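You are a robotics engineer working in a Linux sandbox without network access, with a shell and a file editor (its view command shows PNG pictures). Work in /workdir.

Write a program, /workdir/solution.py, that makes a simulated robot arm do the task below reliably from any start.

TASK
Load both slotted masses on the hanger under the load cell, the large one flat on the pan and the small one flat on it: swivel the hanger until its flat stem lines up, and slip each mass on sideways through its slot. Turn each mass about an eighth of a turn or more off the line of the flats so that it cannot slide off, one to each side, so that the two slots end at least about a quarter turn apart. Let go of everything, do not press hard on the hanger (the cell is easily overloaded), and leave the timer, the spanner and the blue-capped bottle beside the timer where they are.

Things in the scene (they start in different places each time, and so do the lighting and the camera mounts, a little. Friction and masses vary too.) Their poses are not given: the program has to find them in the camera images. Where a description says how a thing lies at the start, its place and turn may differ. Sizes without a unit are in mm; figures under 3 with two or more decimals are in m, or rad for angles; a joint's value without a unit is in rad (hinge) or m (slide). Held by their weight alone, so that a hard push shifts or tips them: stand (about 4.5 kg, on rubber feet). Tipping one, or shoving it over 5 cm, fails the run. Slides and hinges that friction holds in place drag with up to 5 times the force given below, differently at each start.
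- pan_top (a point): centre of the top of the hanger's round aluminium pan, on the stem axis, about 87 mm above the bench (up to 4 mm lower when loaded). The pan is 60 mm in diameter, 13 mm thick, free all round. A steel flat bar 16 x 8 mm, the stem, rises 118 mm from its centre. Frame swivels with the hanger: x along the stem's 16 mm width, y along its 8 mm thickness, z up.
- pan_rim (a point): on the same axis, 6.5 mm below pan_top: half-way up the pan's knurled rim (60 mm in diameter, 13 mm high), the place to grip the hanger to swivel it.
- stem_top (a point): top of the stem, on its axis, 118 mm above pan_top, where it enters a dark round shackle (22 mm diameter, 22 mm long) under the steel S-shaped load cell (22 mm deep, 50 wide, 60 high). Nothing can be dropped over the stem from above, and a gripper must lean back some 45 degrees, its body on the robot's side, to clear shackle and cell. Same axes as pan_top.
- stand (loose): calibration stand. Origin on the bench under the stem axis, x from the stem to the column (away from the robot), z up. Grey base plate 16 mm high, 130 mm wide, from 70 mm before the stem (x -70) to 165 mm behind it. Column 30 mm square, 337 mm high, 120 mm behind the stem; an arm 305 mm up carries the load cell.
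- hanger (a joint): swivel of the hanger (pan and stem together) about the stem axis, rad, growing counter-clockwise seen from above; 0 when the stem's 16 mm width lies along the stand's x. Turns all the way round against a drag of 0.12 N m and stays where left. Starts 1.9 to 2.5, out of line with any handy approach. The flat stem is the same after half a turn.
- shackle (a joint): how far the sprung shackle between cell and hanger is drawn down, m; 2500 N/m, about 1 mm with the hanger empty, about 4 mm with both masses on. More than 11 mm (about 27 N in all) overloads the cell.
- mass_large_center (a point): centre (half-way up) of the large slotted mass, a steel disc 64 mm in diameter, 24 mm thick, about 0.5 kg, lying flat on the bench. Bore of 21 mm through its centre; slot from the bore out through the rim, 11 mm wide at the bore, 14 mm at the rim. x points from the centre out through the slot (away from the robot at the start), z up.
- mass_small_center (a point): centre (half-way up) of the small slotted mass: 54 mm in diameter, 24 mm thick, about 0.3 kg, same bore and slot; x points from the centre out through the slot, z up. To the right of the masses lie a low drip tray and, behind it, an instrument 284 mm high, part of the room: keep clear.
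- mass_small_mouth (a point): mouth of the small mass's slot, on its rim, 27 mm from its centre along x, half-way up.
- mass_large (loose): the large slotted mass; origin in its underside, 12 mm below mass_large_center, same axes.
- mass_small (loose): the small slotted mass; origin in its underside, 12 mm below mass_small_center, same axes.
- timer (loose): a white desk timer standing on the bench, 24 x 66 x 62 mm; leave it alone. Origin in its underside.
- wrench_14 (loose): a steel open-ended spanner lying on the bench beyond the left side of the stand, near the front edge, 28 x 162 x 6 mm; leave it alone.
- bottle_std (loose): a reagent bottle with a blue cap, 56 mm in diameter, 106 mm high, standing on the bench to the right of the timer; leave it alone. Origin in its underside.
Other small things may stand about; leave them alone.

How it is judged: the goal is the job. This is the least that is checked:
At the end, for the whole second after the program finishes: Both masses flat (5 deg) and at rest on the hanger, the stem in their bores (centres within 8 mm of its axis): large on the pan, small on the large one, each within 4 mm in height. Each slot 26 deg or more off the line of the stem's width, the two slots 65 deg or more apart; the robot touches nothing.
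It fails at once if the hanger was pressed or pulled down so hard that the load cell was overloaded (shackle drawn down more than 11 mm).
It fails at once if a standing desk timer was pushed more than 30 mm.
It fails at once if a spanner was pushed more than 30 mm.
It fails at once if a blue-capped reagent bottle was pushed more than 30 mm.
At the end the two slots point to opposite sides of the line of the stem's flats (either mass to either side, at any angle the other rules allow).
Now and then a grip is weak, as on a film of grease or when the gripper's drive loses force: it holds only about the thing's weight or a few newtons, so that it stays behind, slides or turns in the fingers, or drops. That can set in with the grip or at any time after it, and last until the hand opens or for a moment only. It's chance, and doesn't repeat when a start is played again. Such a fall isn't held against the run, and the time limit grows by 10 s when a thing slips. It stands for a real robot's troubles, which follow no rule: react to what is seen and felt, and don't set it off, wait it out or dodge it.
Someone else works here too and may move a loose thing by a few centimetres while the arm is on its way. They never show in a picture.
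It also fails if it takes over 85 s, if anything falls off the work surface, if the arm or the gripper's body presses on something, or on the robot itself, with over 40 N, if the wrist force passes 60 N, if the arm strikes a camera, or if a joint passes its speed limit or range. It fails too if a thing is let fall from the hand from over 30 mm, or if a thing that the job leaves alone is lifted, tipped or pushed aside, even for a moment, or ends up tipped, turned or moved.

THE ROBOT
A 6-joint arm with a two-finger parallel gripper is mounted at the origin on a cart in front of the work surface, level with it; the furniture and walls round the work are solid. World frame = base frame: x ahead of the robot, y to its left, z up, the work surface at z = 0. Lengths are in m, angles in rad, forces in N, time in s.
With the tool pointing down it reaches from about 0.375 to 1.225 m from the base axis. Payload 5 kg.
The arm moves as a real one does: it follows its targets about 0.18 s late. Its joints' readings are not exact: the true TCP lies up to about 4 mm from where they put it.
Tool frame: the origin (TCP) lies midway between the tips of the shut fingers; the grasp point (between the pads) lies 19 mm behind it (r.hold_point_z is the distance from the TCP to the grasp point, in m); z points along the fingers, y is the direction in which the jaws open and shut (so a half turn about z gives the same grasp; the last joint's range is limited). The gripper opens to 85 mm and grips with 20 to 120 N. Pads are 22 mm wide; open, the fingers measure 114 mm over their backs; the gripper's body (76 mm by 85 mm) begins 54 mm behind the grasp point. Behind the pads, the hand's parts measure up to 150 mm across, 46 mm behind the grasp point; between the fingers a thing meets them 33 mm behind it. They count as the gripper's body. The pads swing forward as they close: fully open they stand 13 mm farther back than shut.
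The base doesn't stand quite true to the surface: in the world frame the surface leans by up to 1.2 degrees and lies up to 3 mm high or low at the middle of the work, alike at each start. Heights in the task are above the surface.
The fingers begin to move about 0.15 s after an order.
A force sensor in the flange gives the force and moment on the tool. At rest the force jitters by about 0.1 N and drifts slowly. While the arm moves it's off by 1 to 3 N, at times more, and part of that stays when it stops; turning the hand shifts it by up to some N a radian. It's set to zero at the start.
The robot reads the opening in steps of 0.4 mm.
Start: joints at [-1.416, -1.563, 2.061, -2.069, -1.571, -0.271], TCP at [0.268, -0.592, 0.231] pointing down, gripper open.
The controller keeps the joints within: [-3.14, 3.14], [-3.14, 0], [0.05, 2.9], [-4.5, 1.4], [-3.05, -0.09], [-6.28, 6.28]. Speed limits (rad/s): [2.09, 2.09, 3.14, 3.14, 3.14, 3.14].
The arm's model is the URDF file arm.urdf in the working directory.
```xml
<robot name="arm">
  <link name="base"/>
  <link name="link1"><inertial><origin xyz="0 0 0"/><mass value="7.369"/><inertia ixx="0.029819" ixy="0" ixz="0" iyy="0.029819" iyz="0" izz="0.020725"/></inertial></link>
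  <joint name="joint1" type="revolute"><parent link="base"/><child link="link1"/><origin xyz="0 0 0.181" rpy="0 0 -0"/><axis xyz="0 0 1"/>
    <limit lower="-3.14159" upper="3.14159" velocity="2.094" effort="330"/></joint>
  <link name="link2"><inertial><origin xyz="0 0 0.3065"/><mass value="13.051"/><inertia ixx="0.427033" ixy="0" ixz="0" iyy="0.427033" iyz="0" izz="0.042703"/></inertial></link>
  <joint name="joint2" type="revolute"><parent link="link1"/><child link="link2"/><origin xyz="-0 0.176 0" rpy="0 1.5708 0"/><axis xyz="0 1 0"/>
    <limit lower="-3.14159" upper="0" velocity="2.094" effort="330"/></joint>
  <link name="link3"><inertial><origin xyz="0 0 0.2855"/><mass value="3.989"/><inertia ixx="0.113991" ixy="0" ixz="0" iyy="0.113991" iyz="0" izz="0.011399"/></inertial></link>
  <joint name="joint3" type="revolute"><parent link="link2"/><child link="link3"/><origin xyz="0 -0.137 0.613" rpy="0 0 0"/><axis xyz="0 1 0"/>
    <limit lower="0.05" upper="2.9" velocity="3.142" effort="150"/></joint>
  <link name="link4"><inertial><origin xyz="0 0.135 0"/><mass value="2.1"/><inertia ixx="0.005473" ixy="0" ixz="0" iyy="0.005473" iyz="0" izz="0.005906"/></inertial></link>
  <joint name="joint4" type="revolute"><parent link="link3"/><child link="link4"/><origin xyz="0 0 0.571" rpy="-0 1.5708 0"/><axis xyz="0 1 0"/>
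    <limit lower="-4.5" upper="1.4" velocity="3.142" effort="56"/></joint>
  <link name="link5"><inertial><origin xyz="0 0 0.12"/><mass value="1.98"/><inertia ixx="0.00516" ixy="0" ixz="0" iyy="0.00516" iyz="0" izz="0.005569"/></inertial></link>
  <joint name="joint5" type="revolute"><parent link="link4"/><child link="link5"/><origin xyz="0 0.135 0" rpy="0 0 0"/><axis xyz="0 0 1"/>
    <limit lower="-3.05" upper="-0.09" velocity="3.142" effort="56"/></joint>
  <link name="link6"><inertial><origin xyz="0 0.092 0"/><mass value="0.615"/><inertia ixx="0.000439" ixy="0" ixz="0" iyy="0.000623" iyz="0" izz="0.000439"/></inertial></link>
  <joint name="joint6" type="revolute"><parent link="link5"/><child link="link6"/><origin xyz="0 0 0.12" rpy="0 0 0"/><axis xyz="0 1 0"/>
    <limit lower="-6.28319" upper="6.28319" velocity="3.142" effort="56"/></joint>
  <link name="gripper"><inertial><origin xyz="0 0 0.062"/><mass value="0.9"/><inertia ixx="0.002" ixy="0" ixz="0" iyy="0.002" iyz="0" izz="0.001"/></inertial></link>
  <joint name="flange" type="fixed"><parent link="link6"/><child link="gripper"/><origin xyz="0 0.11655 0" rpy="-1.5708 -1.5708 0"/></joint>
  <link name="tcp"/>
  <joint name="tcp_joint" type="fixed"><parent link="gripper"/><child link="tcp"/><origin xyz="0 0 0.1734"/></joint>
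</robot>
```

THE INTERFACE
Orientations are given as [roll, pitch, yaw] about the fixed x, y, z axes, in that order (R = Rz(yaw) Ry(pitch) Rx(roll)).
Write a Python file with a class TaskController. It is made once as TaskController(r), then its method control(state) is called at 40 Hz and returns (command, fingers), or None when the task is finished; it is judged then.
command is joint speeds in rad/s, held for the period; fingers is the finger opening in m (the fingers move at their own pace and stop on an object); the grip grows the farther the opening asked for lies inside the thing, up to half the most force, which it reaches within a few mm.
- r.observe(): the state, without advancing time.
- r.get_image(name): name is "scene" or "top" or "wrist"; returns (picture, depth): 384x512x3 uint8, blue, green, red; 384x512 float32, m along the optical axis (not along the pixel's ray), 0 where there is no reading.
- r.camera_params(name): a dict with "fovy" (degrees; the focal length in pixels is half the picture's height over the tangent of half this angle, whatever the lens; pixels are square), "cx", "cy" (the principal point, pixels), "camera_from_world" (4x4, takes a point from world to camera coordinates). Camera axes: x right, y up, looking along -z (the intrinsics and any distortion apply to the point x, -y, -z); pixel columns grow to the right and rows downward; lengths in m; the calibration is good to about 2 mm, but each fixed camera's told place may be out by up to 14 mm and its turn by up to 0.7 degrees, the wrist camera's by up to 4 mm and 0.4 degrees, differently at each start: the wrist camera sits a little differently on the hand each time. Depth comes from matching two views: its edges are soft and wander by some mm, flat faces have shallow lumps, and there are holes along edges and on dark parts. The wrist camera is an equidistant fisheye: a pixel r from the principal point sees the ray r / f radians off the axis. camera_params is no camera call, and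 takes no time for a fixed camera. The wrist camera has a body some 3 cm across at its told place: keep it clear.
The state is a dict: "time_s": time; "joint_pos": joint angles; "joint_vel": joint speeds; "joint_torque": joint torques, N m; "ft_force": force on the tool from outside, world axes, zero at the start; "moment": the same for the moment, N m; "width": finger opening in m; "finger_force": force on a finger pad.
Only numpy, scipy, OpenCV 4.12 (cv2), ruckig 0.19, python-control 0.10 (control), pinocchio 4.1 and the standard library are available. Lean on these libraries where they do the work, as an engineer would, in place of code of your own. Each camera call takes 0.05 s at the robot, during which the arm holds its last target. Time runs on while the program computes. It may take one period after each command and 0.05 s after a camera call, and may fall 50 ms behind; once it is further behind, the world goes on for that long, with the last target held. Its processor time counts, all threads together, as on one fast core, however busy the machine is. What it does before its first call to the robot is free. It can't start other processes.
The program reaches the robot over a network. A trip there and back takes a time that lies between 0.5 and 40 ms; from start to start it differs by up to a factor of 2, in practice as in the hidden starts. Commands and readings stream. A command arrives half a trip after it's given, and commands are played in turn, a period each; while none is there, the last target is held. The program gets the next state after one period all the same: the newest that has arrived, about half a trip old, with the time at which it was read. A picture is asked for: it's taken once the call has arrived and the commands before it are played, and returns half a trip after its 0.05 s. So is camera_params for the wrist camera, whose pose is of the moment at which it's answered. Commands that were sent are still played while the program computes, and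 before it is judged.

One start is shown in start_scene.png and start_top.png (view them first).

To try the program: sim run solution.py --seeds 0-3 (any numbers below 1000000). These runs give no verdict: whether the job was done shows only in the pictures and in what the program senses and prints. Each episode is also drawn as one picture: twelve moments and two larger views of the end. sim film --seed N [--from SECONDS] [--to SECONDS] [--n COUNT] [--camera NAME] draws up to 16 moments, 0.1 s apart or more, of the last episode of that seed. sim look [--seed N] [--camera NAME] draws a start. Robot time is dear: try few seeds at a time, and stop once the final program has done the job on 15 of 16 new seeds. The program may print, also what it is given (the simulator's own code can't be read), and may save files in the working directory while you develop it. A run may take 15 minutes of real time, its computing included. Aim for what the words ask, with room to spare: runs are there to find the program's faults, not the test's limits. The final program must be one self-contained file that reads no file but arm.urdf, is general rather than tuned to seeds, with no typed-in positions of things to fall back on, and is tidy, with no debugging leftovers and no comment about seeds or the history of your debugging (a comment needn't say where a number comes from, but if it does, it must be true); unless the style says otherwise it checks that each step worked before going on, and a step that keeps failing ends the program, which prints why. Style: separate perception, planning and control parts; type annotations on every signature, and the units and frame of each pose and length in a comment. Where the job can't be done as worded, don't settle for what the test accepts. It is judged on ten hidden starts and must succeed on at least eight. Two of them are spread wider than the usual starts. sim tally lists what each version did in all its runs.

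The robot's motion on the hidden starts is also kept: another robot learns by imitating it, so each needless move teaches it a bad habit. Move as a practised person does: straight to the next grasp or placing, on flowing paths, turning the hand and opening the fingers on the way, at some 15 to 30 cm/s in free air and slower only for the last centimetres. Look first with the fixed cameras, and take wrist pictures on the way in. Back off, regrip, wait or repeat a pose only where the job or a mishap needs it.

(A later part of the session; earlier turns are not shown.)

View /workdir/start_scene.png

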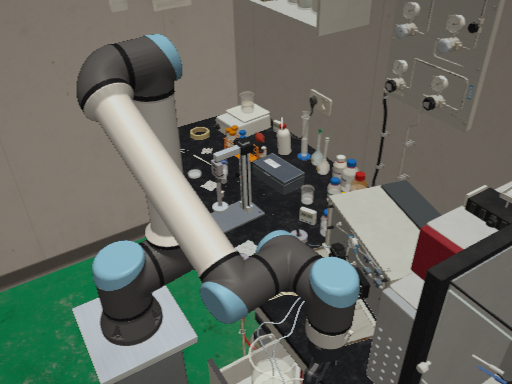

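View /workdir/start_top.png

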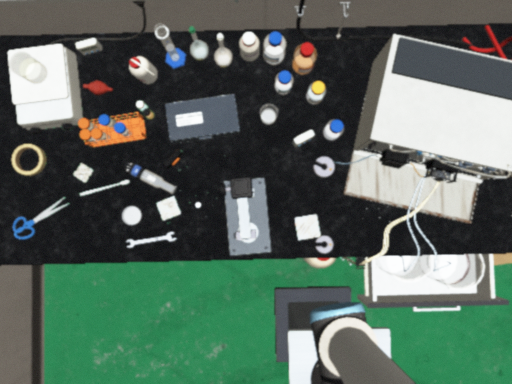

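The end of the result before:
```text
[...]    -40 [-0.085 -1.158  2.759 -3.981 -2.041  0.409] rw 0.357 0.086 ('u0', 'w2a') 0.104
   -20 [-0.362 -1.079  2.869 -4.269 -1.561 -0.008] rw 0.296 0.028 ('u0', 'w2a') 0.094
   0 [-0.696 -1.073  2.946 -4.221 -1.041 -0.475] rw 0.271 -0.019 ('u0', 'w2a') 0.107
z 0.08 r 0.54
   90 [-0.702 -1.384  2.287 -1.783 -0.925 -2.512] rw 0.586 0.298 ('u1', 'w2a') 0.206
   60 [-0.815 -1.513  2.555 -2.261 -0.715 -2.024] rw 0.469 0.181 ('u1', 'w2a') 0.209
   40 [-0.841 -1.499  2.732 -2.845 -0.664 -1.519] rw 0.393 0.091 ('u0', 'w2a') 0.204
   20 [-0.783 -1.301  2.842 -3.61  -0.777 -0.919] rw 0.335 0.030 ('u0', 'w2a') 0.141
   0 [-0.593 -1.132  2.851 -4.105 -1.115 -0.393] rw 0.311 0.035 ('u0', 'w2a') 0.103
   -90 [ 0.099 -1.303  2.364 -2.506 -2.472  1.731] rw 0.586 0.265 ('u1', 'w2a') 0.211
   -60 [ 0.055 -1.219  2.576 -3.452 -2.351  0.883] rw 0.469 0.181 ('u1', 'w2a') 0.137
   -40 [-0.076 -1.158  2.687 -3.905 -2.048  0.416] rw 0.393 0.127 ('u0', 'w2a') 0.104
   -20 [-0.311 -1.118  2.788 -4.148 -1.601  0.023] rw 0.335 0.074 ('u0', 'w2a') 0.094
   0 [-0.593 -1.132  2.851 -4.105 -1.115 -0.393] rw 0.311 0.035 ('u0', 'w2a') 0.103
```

```bash
cd /workdir; cat > dev/explore.py <<'E'
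import numpy as np, pickle, time, cv2, pinocchio as pin
from collections import deque
DT=.025
m=pin.buildModelFromUrdf('arm.urdf');da=m.createData();fid=m.getFrameId('tcp')
def fk(q):
    pin.framesForwardKinematics(m,da,q);return da.oMf[fid].homogeneous.copy()
def pose(v):
    h,l=v[3:5]
    u=np.array([np.cos(h),np.sin(h),0]);w=np.array([0,0,1.])
    z=np.sin(l)*u-np.cos(l)*w;x=np.cos(l)*u+np.sin(l)*w
    T=np.eye(4);T[:3,:3]=np.c_[x,np.cross(z,x),z];T[:3,3]=v[:3];return T
def ik(T,q):
    for i in range(3):
        C=fk(q);e=np.r_[T[:3,3]-C[:3,3],pin.log3(T[:3,:3]@C[:3,:3].T)]
        J=pin.computeFrameJacobian(m,da,q,fid,pin.LOCAL_WORLD_ALIGNED)
        q=q+np.linalg.solve(J,e)
    return q
def cloud(dep,p,fish):
    f=192/np.tan(np.radians(p['fovy']/2));v,u=np.mgrid[:384,:512];x=(u-p['cx'])/f;y=(v-p['cy'])/f
    if fish:
        r=np.hypot(x,y)+1e-9;x=x*np.tan(r)/r;y=y*np.tan(r)/r
    return np.stack([x*dep,-y*dep,-dep],-1)
class TaskController:
    def __init__(s,r):
        s.r=r;s.st=r.observe();s.q=s.st['joint_pos'].copy();T=fk(s.q)
        s.lead=np.r_[T[:3,3],np.arctan2(T[1,0],T[0,0]),0];s.k=np.hanning(20)[1:-1];s.k/=s.k.sum()
        s.buf=deque([s.lead]*18,18);s.legs=deque();s.w=.085;s.log=[];s.pics=[];s.g=s.job()
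    def pic(s,tag):
        a=s.r.observe();im=s.r.get_image('wrist');b=s.r.observe()
        s.pics.append(dict(tag=tag,im=im,a=a,b=b,qc=s.q.copy()));return im,b
    def wait(s,tag=None,every=16,extra=14):
        n=0
        while s.legs or np.abs(s.buf[0]-s.lead).max()>1e-6:
            n+=1
            if tag and n%every==0:s.pic(tag)
            yield
        for i in range(extra):yield
    def job(s):
        r=s.r;im,dep=r.get_image('top');p=r.camera_params('top');s.top=(im,dep,p)
        s.wp=r.camera_params('wrist');s.X=np.linalg.inv(fk(s.st['joint_pos']))@np.linalg.inv(s.wp['camera_from_world'])
        W=np.linalg.inv(p['camera_from_world']);P=cloud(dep,p,0)@W[:3,:3].T+W[:3,3]
        k=(dep>0)&(P[...,2]>.29)&(P[...,2]<.36)&(P[...,0]>.38)&(P[...,0]<.9)&(P[...,1]>-.05)
        Q=P[k];c=Q[Q[:,0]<Q[:,0].min()+.025].mean(0);c[2]=.085
        L=np.radians(52);U=lambda h:np.array([np.cos(h),np.sin(h),0])
        s.legs.append((np.r_[.44,-.1,.2,-.3,.3],.28));s.legs.append((np.r_[c-.10*U(0)+[0,0,.04],0,L],.28))
        yield from s.wait('in');(im,dep),b=s.pic('pre')
        C=fk(b['joint_pos'])@s.X;P=cloud(dep,s.wp,1)@C[:3,:3].T+C[:3,3]
        k=(dep>0)&(np.hypot(*(P[...,:2]-c[:2]).transpose(2,0,1))<.06)&(P[...,2]>.06)&(P[...,2]<.1)
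        z=np.median(P[k][:,2]);k&=abs(P[...,2]-z)<.003;Q=P[k];c=np.r_[(np.percentile(Q[:,:2],1,0)+np.percentile(Q[:,:2],99,0))/2,z];print(c)
        s.legs.append((np.r_[c+[0,0,-.006],0,L],.08));yield from s.wait('app',12);s.pic('at')
        s.legs.append((np.r_[c+[0,0,-.006]-.005*U(0),0,L],.08));s.legs.append((np.r_[c+[0,0,-.006]-.005*U(.5),.5,L],.08));yield from s.wait();s.pic('at2')
        s.legs.append((np.r_[c+[0,0,-.006]-.005*U(1.),1.,L],.08));yield from s.wait();s.pic('at3')
        s.legs.append((np.r_[c+[0,0,.03]-.09*U(1.),1.,L],.15));yield from s.wait('out',12);s.pic('out')
        for mc in s.masses():
            s.legs.append((np.r_[mc-.06*U(1.2)+[0,0,.11],1.2,L],.25));yield from s.wait('tomass');s.pic('premass')
            s.legs.append((np.r_[mc+[0,0,.06]-.01*U(1.2),1.2,L],.1));yield from s.wait();s.pic('mass')
            s.legs.append((np.r_[mc-.06*U(1.2)+[0,0,.11],1.2,L],.25))
        yield from s.wait()
    def masses(s):
        im,dep,p=s.top;W=np.linalg.inv(p['camera_from_world']);P=cloud(dep,p,0)@W[:3,:3].T+W[:3,3]
        ok=(dep>0)&(abs(P[...,2])<.04)&(P[...,0]>.42)
        A=np.c_[P[ok][:,:2],np.ones(ok.sum())];z=P[ok][:,2];w=np.ones(len(z),bool)
        for t in[.02,.01,.006,.005]:
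            c=np.linalg.lstsq(A[w],z[w],rcond=None)[0];w=abs(A@c-z)<t
        h=np.where(dep>0,P[...,2]-P[...,0]*c[0]-P[...,1]*c[1]-c[2],0)
        n,l,st,ce=cv2.connectedComponentsWithStats((cv2.blur(h,(3,3))>.012).astype(np.uint8));o=[]
        for i in range(1,n):
            q=P[l==i].mean(0)
            if 120<st[i,4]<400 and h[l==i].max()<.036 and -.25<q[1]<.22 and q[0]<.72:o.append(np.r_[q[:2],0])
        print(o);return o
    def control(s,st):
        s.st=st;s.log.append((st,s.q.copy()))
        try:next(s.g)
        except StopIteration:
            pickle.dump(dict(log=s.log,pics=s.pics,top=s.top,wp=s.wp,X=s.X),open(f'/workdir/data/ex_{time.time():.3f}.pkl','wb'));return None
        if s.legs:
            g,v=s.legs[0];d=g-s.lead;T=max(np.linalg.norm(d[:3])/v,np.abs(d[3:]).max()/.8)
            if T<=DT:s.lead=g;s.legs.popleft()
            else:s.lead=s.lead+d*DT/T
        s.buf.append(s.lead);q=ik(pose(s.k@np.array(s.buf)),s.q);v=np.clip((q-s.q)/DT,-1.7,1.7);s.q=s.q+v*DT
        return v,s.w
E
sim run dev/explore.py --seeds 0-0; sim run dev/explore.py --seeds 3-3; ls pics data
```

```text
seed 0: ran (25.38 s)
  peaks (forces smoothed over 0.04 s; joint_speed as a share of its limit): {'wrist_N': 1.8, 'joint_speed': 0.5}
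  printed:
    [0.54087372 0.25430236 0.09129052]
    [array([0.5901121 , 0.10887506, 0.        ]), array([ 0.52624566, -0.24137584,  0.        ]), array([0.49391487, 0.08278046, 0.        ])]
seed 0 drawn, picture: /workdir/pics/film_9_0.png
1 run
seed 3: ran (21.57 s, 0.05 s of it while the program computed)
  peaks (forces smoothed over 0.04 s; joint_speed as a share of its limit): {'wrist_N': 1.56, 'joint_speed': 0.44}; upsets: ['mass_large was moved 25 mm at 2.2 s']
  printed:
    [0.52466684 0.36882364 0.09180628]
    [array([0.63800688, 0.1524582 , 0.        ]), array([0.43150662, 0.02757756, 0.        ])]
seed 3 drawn, picture: /workdir/pics/film_10_3.png
1 run
data:
ex_1799215268.742.pkl
ex_1799215371.140.pkl
start_1799214775.309.pkl
start_1799214812.884.pkl
start_1799214813.528.pkl
start_1799214813.570.pkl
start_1799214815.264.pkl
start_1799214823.314.pkl
start_1799214824.114.pkl
start_1799214824.240.pkl

pics:
all.png
f.png
film_10_3.png
film_9_0.png
look_1.png
look_2.png
look_3.png
tops.png
```

```bash
cd /workdir; cat > dev/sheet.py <<'E'
import pickle,sys,cv2,numpy as np
d=pickle.load(open(sys.argv[1],'rb'));ims=[]
for i,p in enumerate(d['pics']):
    im=p['im'][0].copy();cv2.putText(im,f"{i} {p['tag']} {p['b']['time_s']:.2f}",(5,20),0,.7,(0,255,255),2);ims.append(cv2.resize(im,None,fx=.62,fy=.62,interpolation=cv2.INTER_AREA))
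while len(ims)%6:ims.append(ims[0]*0)
cv2.imwrite('pics/sheet.png',np.vstack([np.hstack(ims[i:i+6]) for i in range(0,len(ims),6)]))
E
python dev/sheet.py data/ex_1799215268.742.pkl
```

View /workdir/pics/sheet.png

View /workdir/pics/film_9_0.png

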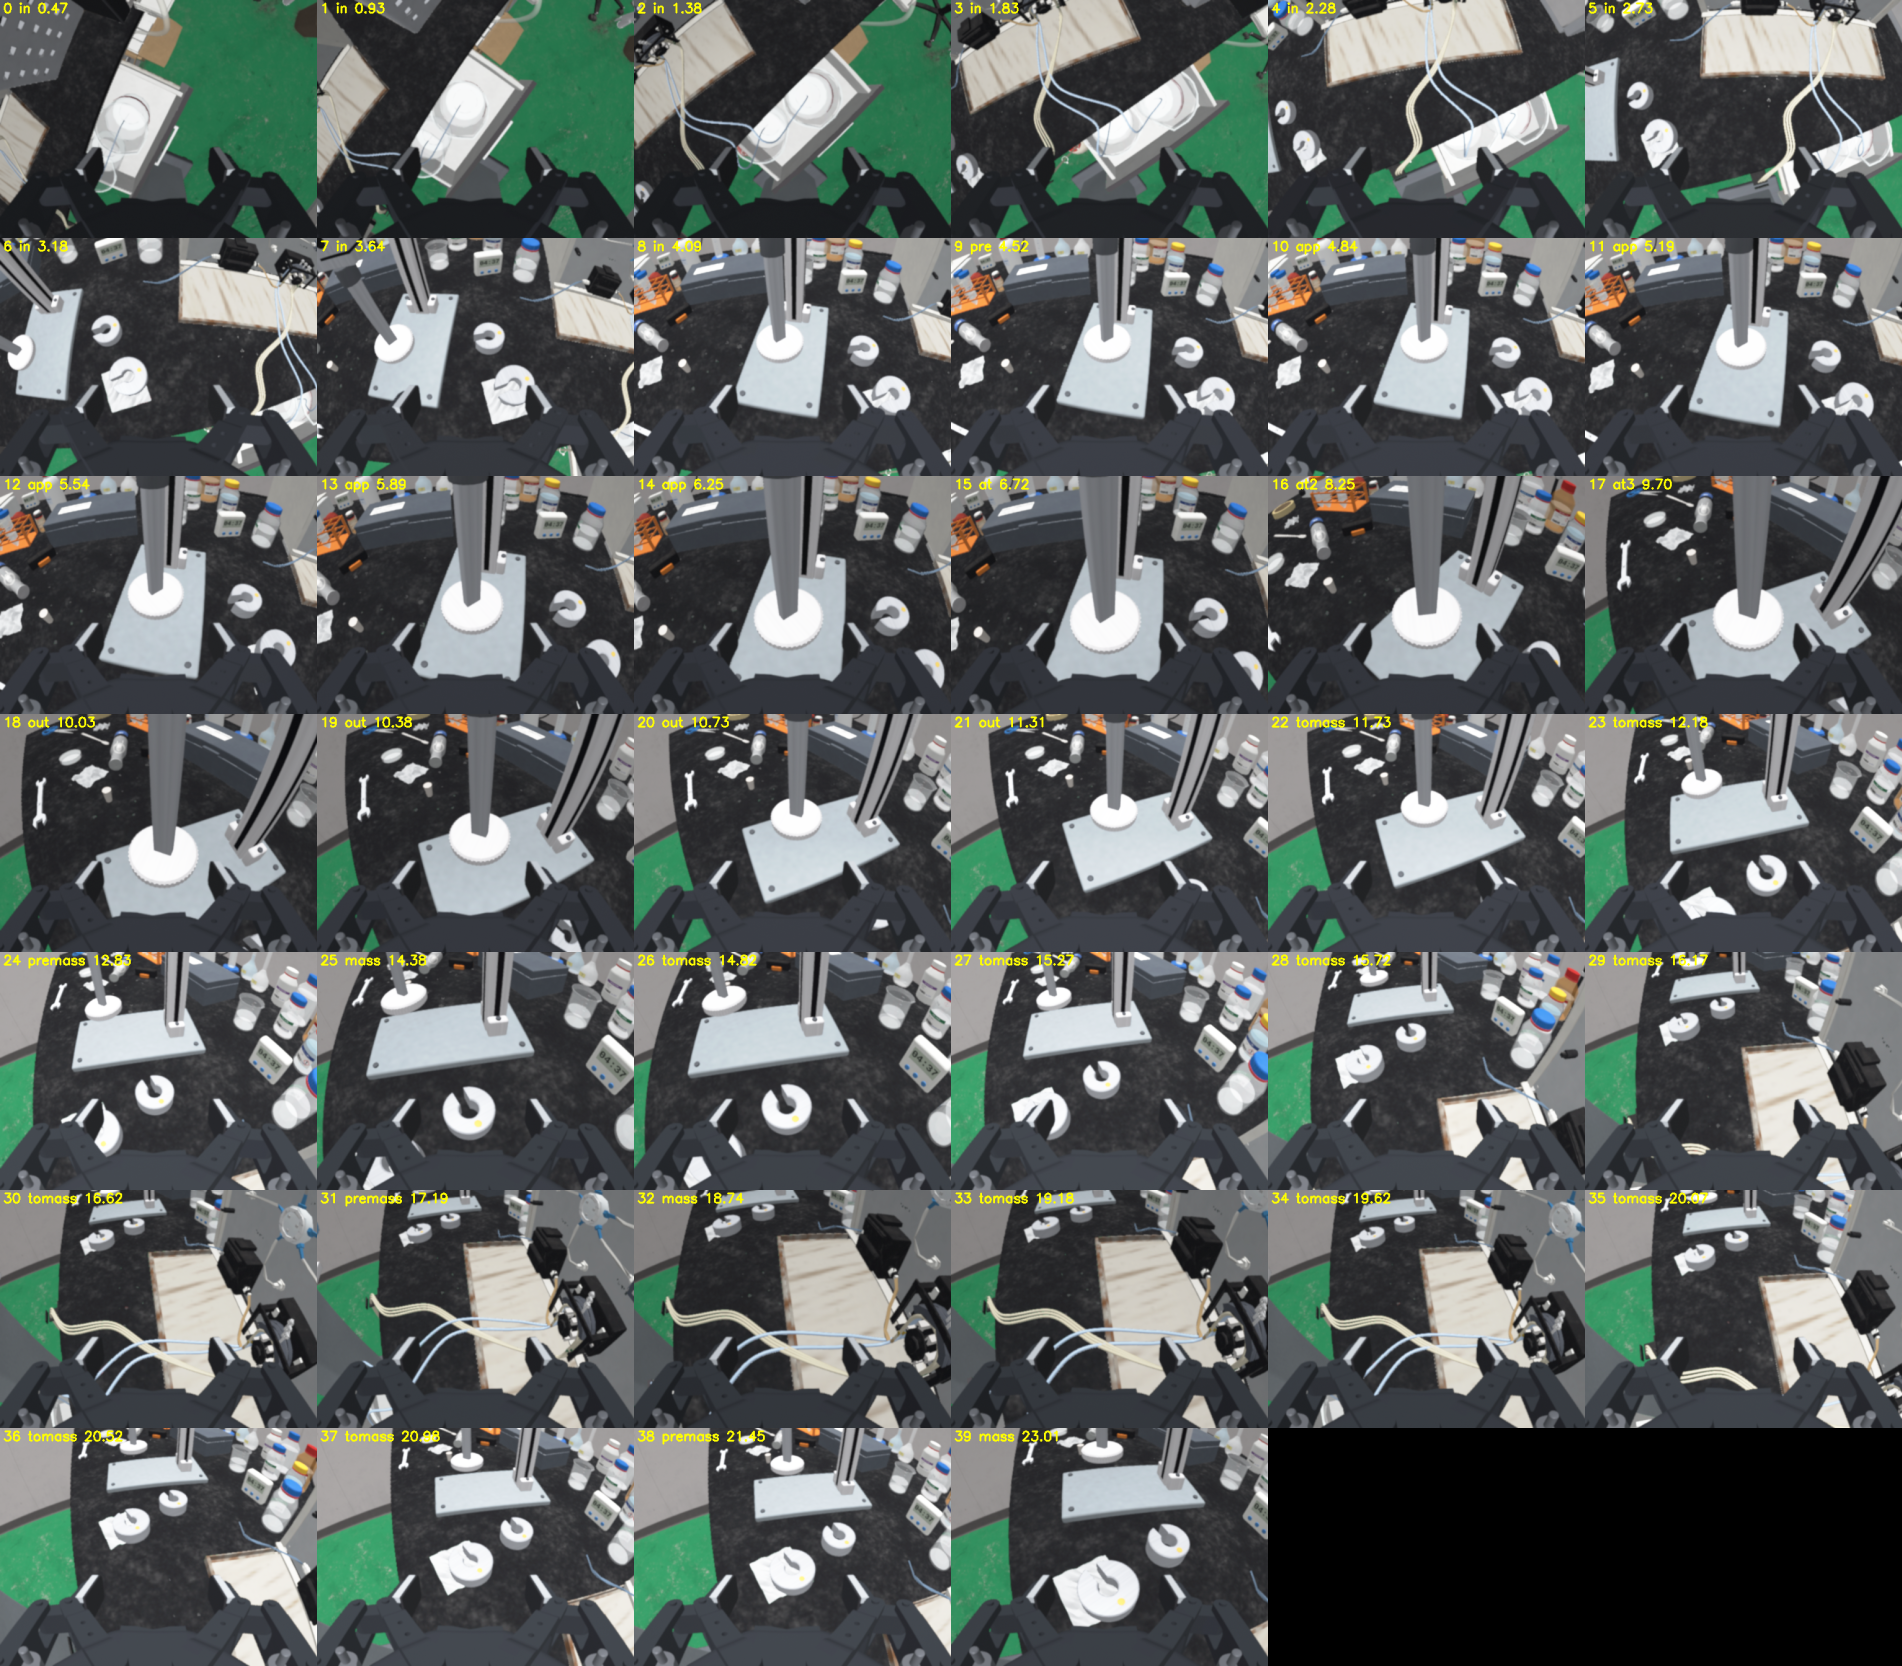

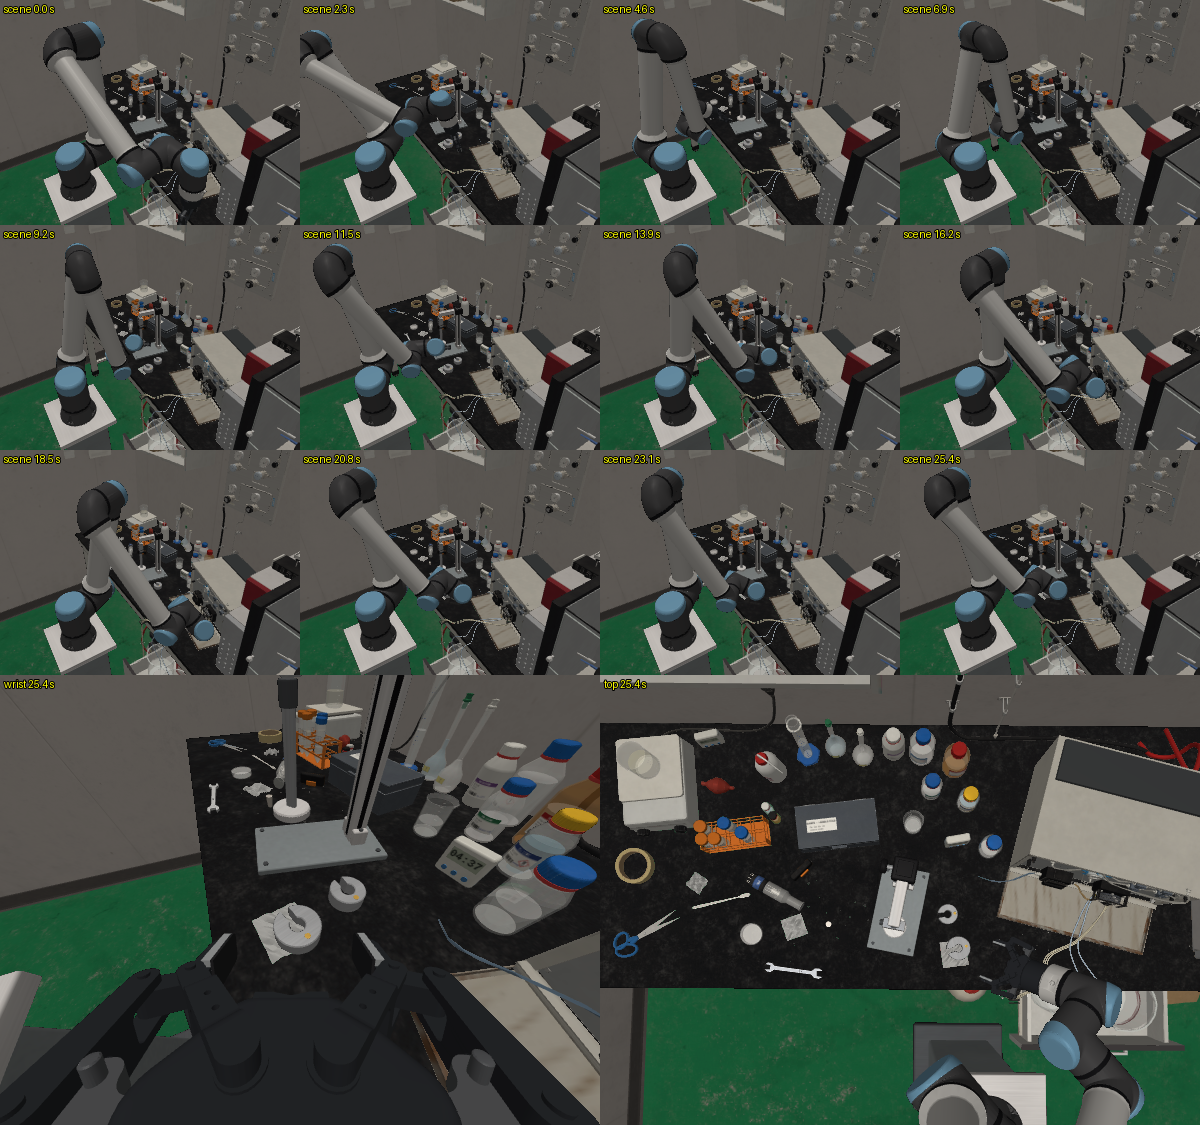

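```bash
cd /workdir; cat > dev/v3.py <<'E'
import pickle,sys,cv2,numpy as np
sys.path.insert(0,'dev');from explore import *
np.set_printoptions(precision=4,suppress=True,linewidth=150)
rows=[]
for f,ii in (('data/ex_1799215268.742.pkl',[(9,.087),(15,.087),(25,.024),(39,.024)]),('data/ex_1799215371.140.pkl',[(17,.087),(-1,.024)])):
  d=pickle.load(open(f,'rb'))
  for i,z in ii:
    p=d['pics'][i];im,dep=p['im'];C=fk(p['b']['joint_pos'])@d['X'];P=cloud(dep,d['wp'],1)@C[:3,:3].T+C[:3,3]
    cm=cv2.applyColorMap(np.clip((P[...,2]-z+.015)/.03*255,0,255).astype(np.uint8),cv2.COLORMAP_JET);cm[dep==0]=0
    rows.append(cv2.resize(np.hstack([im[120:320,160:350],cm[120:320,160:350]]),None,fx=2.6,fy=2.6,interpolation=cv2.INTER_CUBIC))
    print(p['b']['joint_pos']-p['qc'],p['a']['time_s'],p['b']['time_s'],p['b']['ft_force'])
cv2.imwrite('pics/sheet.png',np.vstack([np.hstack(rows[i:i+2]) for i in(0,2,4)]))
F=np.array([s['ft_force'] for s,_ in d['log']]);print(F[::25])
E
python dev/v3.py
```

View /workdir/pics/sheet.png

```text
[-0.0003 -0.0003  0.0001  0.0005  0.0002 -0.0001] 4.4667 4.5167 [-7.1446 -4.8493 -7.5118]
[ 0. -0.  0.  0. -0.  0.] 6.675 6.725 [-7.0232 -4.5011 -6.8553]
[-0.0001 -0.0001 -0.      0.0002 -0.     -0.0001] 14.3333 14.3833 [-10.406  -13.4243  -6.9097]
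[-0.0001 -0.0001 -0.      0.0002 -0.     -0.0001] 22.95 23.0083 [-10.1669 -13.1401  -6.7436]
[ 0.0002  0.0001  0.0001 -0.0008 -0.0005  0.0008] 10.125 10.175 [-3.8547 -0.9302 -0.9693]
[-0.0001 -0.0001 -0.      0.0002 -0.0001 -0.0001] 19.0917 19.1417 [-3.7823 -1.738  -1.2189]
[[ 0.      0.      0.    ]
 [-0.3511  0.0314 -0.5478]
 [-0.3261  0.0265 -0.6099]
 [-1.9769 -0.4929 -0.2745]
 [-1.5431 -0.6927 -0.4442]
 [-2.3849  0.4967 -0.8442]
 [-1.3199  0.2519 -1.4273]
 [-2.36    0.3849 -1.1541]
 [-2.6329  0.2121 -0.6563]
 [-2.5122  0.5087 -1.2721]
 [-2.7841  0.058  -0.9306]
 [-2.6937  0.6605 -1.3281]
 [-3.0233 -0.527  -1.1768]
 [-3.5805  0.7152 -1.7107]
 [-3.5222 -1.5461 -1.0571]
 [-3.8827 -0.9569 -1.2371]
 [-3.5569 -0.616  -1.9285]
 [-3.8701 -0.8697 -1.491 ]
 [-4.5851 -1.2618 -1.2554]
 [-3.817  -1.5333 -1.1216]
 [-3.7833 -1.1406 -1.1336]
 [-4.1914 -1.1305 -1.0401]
 [-4.0781 -1.7931 -1.1272]
 [-3.6222 -0.989  -2.087 ]
 [-3.5819 -1.5215 -1.4544]
 [-3.4954 -1.7272 -1.5968]
 [-3.8077 -1.7841 -0.6168]
 [-3.3693 -1.2906 -0.9672]
 [-3.6893 -1.6214 -0.903 ]
 [-3.4487 -1.8808 -0.3208]]
```

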